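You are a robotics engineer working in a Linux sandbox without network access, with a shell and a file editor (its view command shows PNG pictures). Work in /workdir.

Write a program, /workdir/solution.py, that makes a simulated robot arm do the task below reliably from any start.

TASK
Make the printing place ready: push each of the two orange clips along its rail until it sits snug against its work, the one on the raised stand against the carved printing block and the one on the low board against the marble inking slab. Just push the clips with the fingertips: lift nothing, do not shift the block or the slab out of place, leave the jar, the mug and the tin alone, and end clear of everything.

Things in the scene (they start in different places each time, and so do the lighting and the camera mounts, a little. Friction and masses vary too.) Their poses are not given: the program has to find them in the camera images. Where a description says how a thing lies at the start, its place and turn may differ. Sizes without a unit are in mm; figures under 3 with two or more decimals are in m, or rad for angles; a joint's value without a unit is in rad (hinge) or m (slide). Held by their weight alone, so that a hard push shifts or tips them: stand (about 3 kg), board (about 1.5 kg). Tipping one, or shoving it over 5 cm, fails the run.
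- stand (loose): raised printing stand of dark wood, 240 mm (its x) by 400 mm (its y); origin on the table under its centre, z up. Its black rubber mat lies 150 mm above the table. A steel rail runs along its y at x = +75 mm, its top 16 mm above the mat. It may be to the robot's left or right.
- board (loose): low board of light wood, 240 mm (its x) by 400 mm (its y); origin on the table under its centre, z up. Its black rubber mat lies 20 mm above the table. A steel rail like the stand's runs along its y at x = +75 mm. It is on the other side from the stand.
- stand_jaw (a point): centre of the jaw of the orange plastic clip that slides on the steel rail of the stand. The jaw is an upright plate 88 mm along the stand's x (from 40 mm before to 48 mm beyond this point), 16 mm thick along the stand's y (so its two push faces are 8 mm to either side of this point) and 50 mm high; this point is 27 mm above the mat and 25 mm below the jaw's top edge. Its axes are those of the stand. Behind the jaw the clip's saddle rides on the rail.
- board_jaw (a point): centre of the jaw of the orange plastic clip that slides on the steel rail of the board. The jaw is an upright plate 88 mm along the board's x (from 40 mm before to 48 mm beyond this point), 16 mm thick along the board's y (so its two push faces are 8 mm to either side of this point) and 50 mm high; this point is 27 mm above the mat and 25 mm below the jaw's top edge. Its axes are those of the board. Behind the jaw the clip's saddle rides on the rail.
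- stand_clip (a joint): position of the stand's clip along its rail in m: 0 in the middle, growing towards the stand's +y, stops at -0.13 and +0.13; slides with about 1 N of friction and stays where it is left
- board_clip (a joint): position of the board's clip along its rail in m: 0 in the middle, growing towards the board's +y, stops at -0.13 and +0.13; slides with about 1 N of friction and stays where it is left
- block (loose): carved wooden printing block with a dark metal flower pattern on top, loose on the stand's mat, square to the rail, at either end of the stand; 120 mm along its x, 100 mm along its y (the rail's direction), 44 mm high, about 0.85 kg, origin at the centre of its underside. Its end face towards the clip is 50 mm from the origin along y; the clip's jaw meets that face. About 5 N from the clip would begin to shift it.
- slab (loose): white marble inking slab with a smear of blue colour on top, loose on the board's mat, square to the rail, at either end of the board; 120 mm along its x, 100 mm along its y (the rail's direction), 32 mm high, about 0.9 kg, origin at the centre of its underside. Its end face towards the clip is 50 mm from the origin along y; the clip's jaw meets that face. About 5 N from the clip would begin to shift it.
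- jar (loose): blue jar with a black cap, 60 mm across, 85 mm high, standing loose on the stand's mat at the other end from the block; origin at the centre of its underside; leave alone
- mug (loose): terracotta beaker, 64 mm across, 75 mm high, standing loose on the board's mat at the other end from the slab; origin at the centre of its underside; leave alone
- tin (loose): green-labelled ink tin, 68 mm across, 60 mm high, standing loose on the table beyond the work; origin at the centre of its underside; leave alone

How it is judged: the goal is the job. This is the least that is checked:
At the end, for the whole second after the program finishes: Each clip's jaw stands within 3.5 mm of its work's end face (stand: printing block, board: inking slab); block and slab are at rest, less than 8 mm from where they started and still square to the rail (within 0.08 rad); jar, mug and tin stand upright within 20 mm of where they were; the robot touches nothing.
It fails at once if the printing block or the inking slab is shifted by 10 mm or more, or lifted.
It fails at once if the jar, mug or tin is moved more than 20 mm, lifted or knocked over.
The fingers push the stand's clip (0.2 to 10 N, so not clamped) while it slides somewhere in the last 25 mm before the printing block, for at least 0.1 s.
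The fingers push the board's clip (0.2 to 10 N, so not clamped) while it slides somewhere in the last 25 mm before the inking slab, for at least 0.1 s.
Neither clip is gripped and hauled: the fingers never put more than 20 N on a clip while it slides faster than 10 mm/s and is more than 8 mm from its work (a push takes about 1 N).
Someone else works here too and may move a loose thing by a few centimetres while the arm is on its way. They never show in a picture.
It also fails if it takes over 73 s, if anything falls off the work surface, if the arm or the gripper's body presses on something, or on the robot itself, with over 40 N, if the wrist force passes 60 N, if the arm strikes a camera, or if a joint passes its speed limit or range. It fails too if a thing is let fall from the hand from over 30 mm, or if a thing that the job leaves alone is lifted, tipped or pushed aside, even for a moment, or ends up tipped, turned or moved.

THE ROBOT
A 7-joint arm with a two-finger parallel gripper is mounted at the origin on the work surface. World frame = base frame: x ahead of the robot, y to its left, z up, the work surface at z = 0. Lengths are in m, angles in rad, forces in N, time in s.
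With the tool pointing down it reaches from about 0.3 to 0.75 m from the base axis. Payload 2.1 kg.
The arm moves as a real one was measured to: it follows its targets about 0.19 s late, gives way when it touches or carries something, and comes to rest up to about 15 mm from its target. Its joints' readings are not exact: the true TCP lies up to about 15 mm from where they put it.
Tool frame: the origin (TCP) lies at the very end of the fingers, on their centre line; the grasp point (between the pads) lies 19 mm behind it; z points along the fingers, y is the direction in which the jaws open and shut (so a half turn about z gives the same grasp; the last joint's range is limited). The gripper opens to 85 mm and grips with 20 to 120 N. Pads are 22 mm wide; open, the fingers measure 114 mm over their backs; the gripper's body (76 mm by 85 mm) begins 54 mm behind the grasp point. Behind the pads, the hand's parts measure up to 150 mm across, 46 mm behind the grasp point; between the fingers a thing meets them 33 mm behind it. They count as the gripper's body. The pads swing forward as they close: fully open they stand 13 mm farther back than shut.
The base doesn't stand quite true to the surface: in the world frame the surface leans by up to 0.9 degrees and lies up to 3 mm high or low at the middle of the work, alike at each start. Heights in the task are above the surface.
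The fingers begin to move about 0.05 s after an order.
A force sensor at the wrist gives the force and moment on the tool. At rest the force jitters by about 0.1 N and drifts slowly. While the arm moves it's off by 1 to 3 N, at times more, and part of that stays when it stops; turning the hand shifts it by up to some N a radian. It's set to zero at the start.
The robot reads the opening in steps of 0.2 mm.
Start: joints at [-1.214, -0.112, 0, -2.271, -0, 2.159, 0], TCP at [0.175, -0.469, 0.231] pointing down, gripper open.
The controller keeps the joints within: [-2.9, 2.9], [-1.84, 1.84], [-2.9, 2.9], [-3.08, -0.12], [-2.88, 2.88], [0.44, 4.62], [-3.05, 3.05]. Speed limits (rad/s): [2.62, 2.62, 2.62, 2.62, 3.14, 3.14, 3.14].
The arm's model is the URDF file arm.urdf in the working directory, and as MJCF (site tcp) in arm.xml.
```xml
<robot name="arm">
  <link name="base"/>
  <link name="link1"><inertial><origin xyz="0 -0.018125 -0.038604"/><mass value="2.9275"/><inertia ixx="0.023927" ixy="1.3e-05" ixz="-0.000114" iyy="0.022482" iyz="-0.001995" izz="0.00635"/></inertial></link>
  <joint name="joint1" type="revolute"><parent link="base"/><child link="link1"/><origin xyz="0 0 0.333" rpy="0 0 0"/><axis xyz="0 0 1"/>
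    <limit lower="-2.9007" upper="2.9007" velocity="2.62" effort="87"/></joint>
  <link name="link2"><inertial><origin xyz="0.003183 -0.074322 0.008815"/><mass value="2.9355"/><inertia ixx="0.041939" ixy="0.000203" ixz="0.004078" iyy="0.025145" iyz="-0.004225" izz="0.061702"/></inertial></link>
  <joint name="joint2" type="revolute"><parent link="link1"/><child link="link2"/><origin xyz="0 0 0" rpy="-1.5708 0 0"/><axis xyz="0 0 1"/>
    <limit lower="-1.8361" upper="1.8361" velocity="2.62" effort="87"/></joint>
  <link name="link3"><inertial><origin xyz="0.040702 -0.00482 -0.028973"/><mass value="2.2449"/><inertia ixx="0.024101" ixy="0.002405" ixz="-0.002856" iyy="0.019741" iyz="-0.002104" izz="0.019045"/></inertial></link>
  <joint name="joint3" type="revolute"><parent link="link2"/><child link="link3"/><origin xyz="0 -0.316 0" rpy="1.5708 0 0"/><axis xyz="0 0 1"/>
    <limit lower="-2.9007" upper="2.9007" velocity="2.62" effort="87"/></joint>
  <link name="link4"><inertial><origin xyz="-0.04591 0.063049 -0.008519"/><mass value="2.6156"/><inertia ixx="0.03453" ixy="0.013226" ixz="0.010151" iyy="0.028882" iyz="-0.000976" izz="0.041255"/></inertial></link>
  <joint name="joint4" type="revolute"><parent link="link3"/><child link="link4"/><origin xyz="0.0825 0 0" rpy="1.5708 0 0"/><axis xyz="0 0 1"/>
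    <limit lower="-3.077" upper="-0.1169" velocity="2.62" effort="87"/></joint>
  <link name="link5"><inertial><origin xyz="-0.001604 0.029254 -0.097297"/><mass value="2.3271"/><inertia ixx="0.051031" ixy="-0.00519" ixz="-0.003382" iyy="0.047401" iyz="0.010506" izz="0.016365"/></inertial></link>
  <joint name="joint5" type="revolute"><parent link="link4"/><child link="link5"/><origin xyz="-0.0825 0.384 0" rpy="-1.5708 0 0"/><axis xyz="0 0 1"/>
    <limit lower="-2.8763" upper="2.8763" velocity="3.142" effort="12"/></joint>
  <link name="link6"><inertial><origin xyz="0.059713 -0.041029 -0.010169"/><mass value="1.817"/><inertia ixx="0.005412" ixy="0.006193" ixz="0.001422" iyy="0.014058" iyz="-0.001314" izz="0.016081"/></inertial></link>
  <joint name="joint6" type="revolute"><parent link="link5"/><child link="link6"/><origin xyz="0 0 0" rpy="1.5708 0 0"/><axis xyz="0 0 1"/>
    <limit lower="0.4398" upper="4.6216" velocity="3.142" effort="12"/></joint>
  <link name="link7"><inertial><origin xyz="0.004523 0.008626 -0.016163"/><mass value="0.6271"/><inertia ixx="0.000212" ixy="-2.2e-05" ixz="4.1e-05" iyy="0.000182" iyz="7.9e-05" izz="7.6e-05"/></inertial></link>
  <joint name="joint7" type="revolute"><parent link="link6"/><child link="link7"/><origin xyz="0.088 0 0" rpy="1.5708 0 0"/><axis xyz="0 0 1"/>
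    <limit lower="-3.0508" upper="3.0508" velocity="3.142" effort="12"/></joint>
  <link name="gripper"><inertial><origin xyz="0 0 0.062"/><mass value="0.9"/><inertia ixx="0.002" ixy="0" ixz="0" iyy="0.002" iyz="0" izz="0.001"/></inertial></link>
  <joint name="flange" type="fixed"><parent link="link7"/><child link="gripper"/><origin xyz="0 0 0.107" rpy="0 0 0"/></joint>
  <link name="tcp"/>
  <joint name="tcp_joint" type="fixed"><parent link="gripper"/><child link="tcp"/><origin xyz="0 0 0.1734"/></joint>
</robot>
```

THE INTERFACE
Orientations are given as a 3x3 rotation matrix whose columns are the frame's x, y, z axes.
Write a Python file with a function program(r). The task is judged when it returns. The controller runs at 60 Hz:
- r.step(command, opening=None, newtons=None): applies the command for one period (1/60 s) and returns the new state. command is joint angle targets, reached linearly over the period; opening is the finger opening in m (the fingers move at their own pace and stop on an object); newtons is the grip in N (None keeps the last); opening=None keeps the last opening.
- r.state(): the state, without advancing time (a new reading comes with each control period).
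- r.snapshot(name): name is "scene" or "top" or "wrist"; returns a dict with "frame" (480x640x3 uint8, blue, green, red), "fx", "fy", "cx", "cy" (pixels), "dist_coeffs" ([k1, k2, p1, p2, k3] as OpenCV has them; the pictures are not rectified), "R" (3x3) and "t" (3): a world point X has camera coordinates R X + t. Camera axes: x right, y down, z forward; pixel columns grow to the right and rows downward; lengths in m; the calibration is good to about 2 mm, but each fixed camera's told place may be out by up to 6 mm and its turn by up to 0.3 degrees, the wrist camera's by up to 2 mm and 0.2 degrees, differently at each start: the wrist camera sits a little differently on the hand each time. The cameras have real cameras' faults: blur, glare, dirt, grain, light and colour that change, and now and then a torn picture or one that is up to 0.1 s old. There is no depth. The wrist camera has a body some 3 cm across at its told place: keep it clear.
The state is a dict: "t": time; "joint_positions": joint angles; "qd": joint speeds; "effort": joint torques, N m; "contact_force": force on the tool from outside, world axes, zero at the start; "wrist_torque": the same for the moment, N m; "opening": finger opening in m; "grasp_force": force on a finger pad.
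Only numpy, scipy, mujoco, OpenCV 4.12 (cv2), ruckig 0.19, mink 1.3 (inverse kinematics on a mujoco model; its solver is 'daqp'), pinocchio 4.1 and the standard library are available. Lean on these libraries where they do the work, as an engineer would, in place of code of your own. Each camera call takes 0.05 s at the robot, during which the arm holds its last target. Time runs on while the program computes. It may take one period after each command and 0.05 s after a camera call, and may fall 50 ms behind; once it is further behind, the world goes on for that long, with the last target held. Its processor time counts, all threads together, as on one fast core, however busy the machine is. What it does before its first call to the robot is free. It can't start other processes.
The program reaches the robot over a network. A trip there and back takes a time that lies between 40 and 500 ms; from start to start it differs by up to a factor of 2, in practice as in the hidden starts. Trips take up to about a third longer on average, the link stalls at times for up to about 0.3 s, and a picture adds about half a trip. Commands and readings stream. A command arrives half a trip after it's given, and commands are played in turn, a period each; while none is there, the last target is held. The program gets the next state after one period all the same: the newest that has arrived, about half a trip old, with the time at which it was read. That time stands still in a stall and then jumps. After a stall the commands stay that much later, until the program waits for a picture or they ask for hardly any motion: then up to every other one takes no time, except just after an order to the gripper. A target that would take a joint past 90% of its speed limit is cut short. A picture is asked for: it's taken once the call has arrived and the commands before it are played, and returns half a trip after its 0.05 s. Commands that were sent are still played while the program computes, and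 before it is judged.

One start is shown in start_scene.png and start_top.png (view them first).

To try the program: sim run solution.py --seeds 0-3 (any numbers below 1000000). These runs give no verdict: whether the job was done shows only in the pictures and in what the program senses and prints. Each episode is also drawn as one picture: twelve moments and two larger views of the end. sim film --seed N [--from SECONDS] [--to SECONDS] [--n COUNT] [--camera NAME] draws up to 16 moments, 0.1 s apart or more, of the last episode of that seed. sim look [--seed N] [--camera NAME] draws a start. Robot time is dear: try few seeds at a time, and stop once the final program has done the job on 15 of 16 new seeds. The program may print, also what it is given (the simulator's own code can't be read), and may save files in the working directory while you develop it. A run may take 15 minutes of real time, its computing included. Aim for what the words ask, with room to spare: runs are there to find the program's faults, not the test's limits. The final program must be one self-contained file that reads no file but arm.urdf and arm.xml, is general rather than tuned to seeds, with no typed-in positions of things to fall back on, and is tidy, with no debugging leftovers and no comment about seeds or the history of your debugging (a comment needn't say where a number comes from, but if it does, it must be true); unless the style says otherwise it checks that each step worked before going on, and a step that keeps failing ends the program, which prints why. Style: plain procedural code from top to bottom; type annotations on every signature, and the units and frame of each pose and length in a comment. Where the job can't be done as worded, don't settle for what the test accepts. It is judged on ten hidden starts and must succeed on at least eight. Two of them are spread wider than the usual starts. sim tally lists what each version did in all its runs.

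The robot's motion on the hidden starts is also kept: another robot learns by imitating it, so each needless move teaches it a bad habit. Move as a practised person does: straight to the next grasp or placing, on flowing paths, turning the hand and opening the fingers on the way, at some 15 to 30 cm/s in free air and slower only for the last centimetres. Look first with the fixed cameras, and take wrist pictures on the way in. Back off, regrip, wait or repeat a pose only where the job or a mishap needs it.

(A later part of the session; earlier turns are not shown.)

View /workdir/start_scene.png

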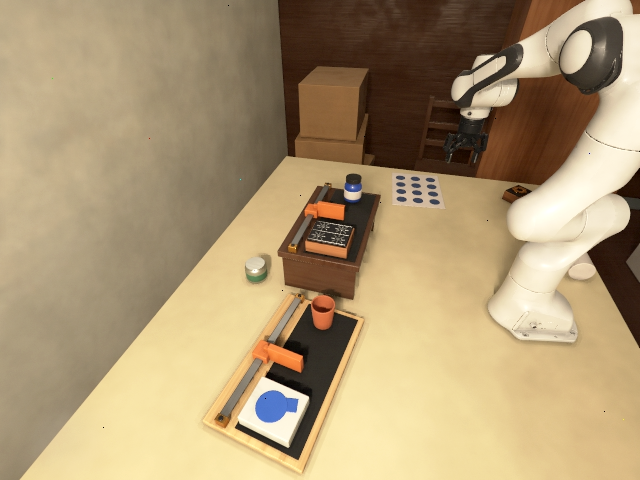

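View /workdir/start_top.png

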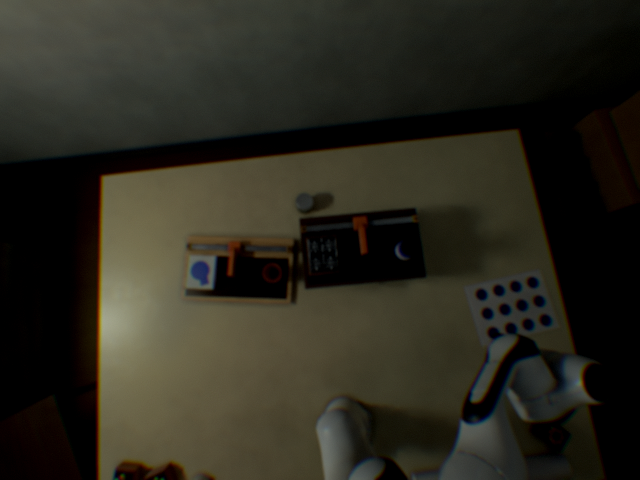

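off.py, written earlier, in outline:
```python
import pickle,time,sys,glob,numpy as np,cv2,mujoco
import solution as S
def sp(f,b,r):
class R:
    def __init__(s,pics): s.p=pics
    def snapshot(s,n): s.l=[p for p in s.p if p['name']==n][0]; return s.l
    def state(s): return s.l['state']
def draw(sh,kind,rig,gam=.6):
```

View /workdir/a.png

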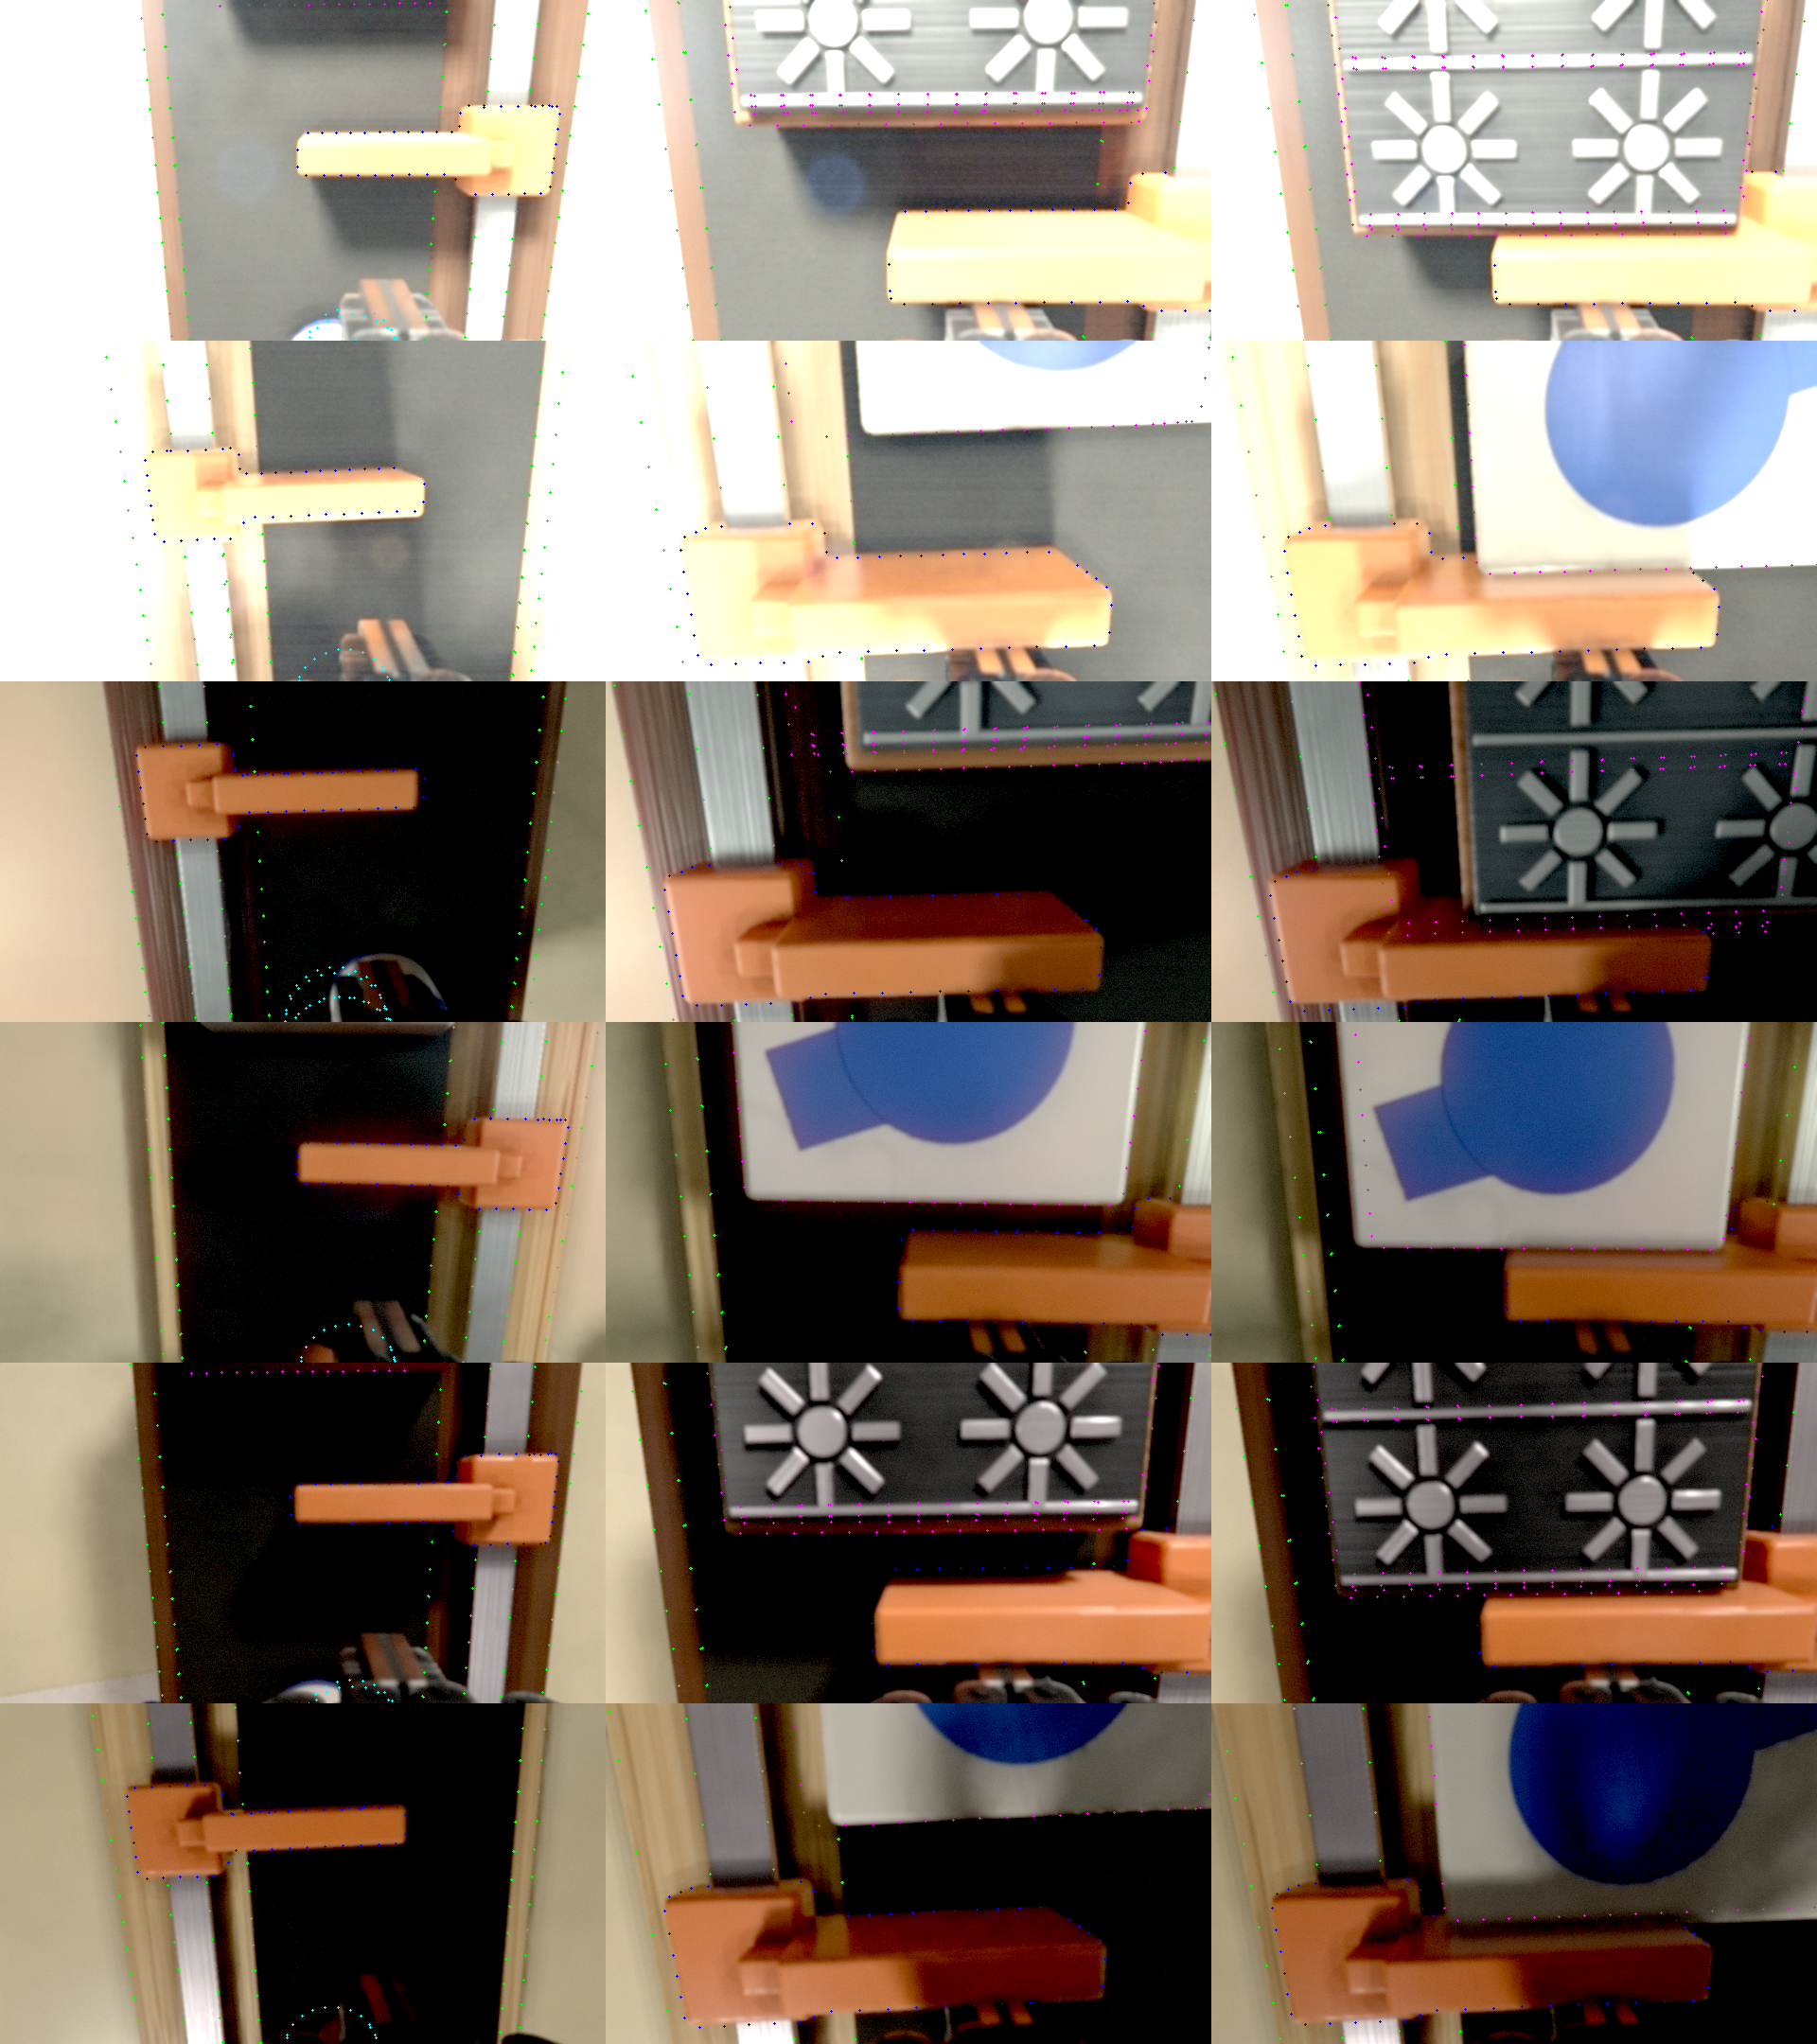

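```bash
cd /workdir; export OMP_NUM_THREADS=1 OPENBLAS_NUM_THREADS=1; python -c "
from off import *
for i in range(8):
    d=pickle.load(open('data/s%d.pkl'%i,'rb')); v=[S.take_view(R(d),n) for n in('top','scene')]; t=time.time(); rigs=S.sweep_table(v[0]); print(i,time.time()-t,[np.round(x[:4]*1000) for x in rigs.values()])
    for k in rigs: print('  ',S.fit_fixed_views(v,rigs,k)[1],flush())
"
```

```text
0 0.1402738094329834 [array([ 535.,  240.,  150., -200.]), array([545., -89.,  20., 100.])]
   True F0.74 F0.77 C0.76 W0.14 P0.14 W0.46 P0.54
   False F0.62 F0.58 C0.37 W0.39 P0.46 W0.53 P0.38
1 0.1261301040649414 [array([ 528., -324.,  150.,  100.]), array([542., 184.,  20., 100.])]
   True F0.76 F0.77 C0.68 W0.40 P0.64 W0.22 P0.22
   True F0.51 F0.41 C0.64 W0.09 P0.34 W0.91 P0.61
2 0.12095093727111816 [array([ 463.,  314.,  150., -100.]), array([ 509.,  -28.,   20., -100.])]
   True F0.81 F0.71 C0.75 W0.63 P0.56 W0.08 P0.22
   False F0.48 F0.50 C0.26 W0.26 P0.41 W0.50 P0.23
3 0.11605381965637207 [array([ 480., -344.,  150.,    0.]), array([ 480.,   80.,   20., -100.])]
   True F0.81 F0.75 C0.77 W0.14 P0.30 W0.66 P0.55
   True F0.46 F0.42 C0.67 W0.25 P0.29 W0.90 P0.61
4 0.1290755271911621 [array([ 594.,  261.,  150., -100.]), array([ 566., -178.,   20., -100.])]
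   True F0.80 F0.70 C0.68 W0.51 P0.49 W0.11 P0.24
   True F0.53 F0.52 C0.67 W0.85 P0.67 W0.02 P0.29
5 0.13389253616333008 [array([ 548., -361.,  150., -100.]), array([ 628.,  132.,   20., -200.])]
   True F0.77 F0.66 C0.74 W0.15 P0.26 W0.54 P0.61
   True F0.49 F0.61 C0.63 W0.81 P0.49 W0.14 P0.45
6 0.13451218605041504 [array([520., 184., 150.,   0.]), array([ 575., -171.,   20., -100.])]
   True F0.82 F0.77 C0.80 W0.54 P0.61 W0.12 P0.20
   False F0.52 F0.44 C0.23 W0.31 P0.29 W0.37 P0.20
7 0.12586021423339844 [array([ 523., -287.,  150., -100.]), array([568., 162.,  20., 100.])]
   True F0.87 F0.76 C0.76 W0.12 P0.25 W0.65 P0.71
   True F0.61 F0.51 C0.69 W0.13 P0.34 W0.88 P0.77
```

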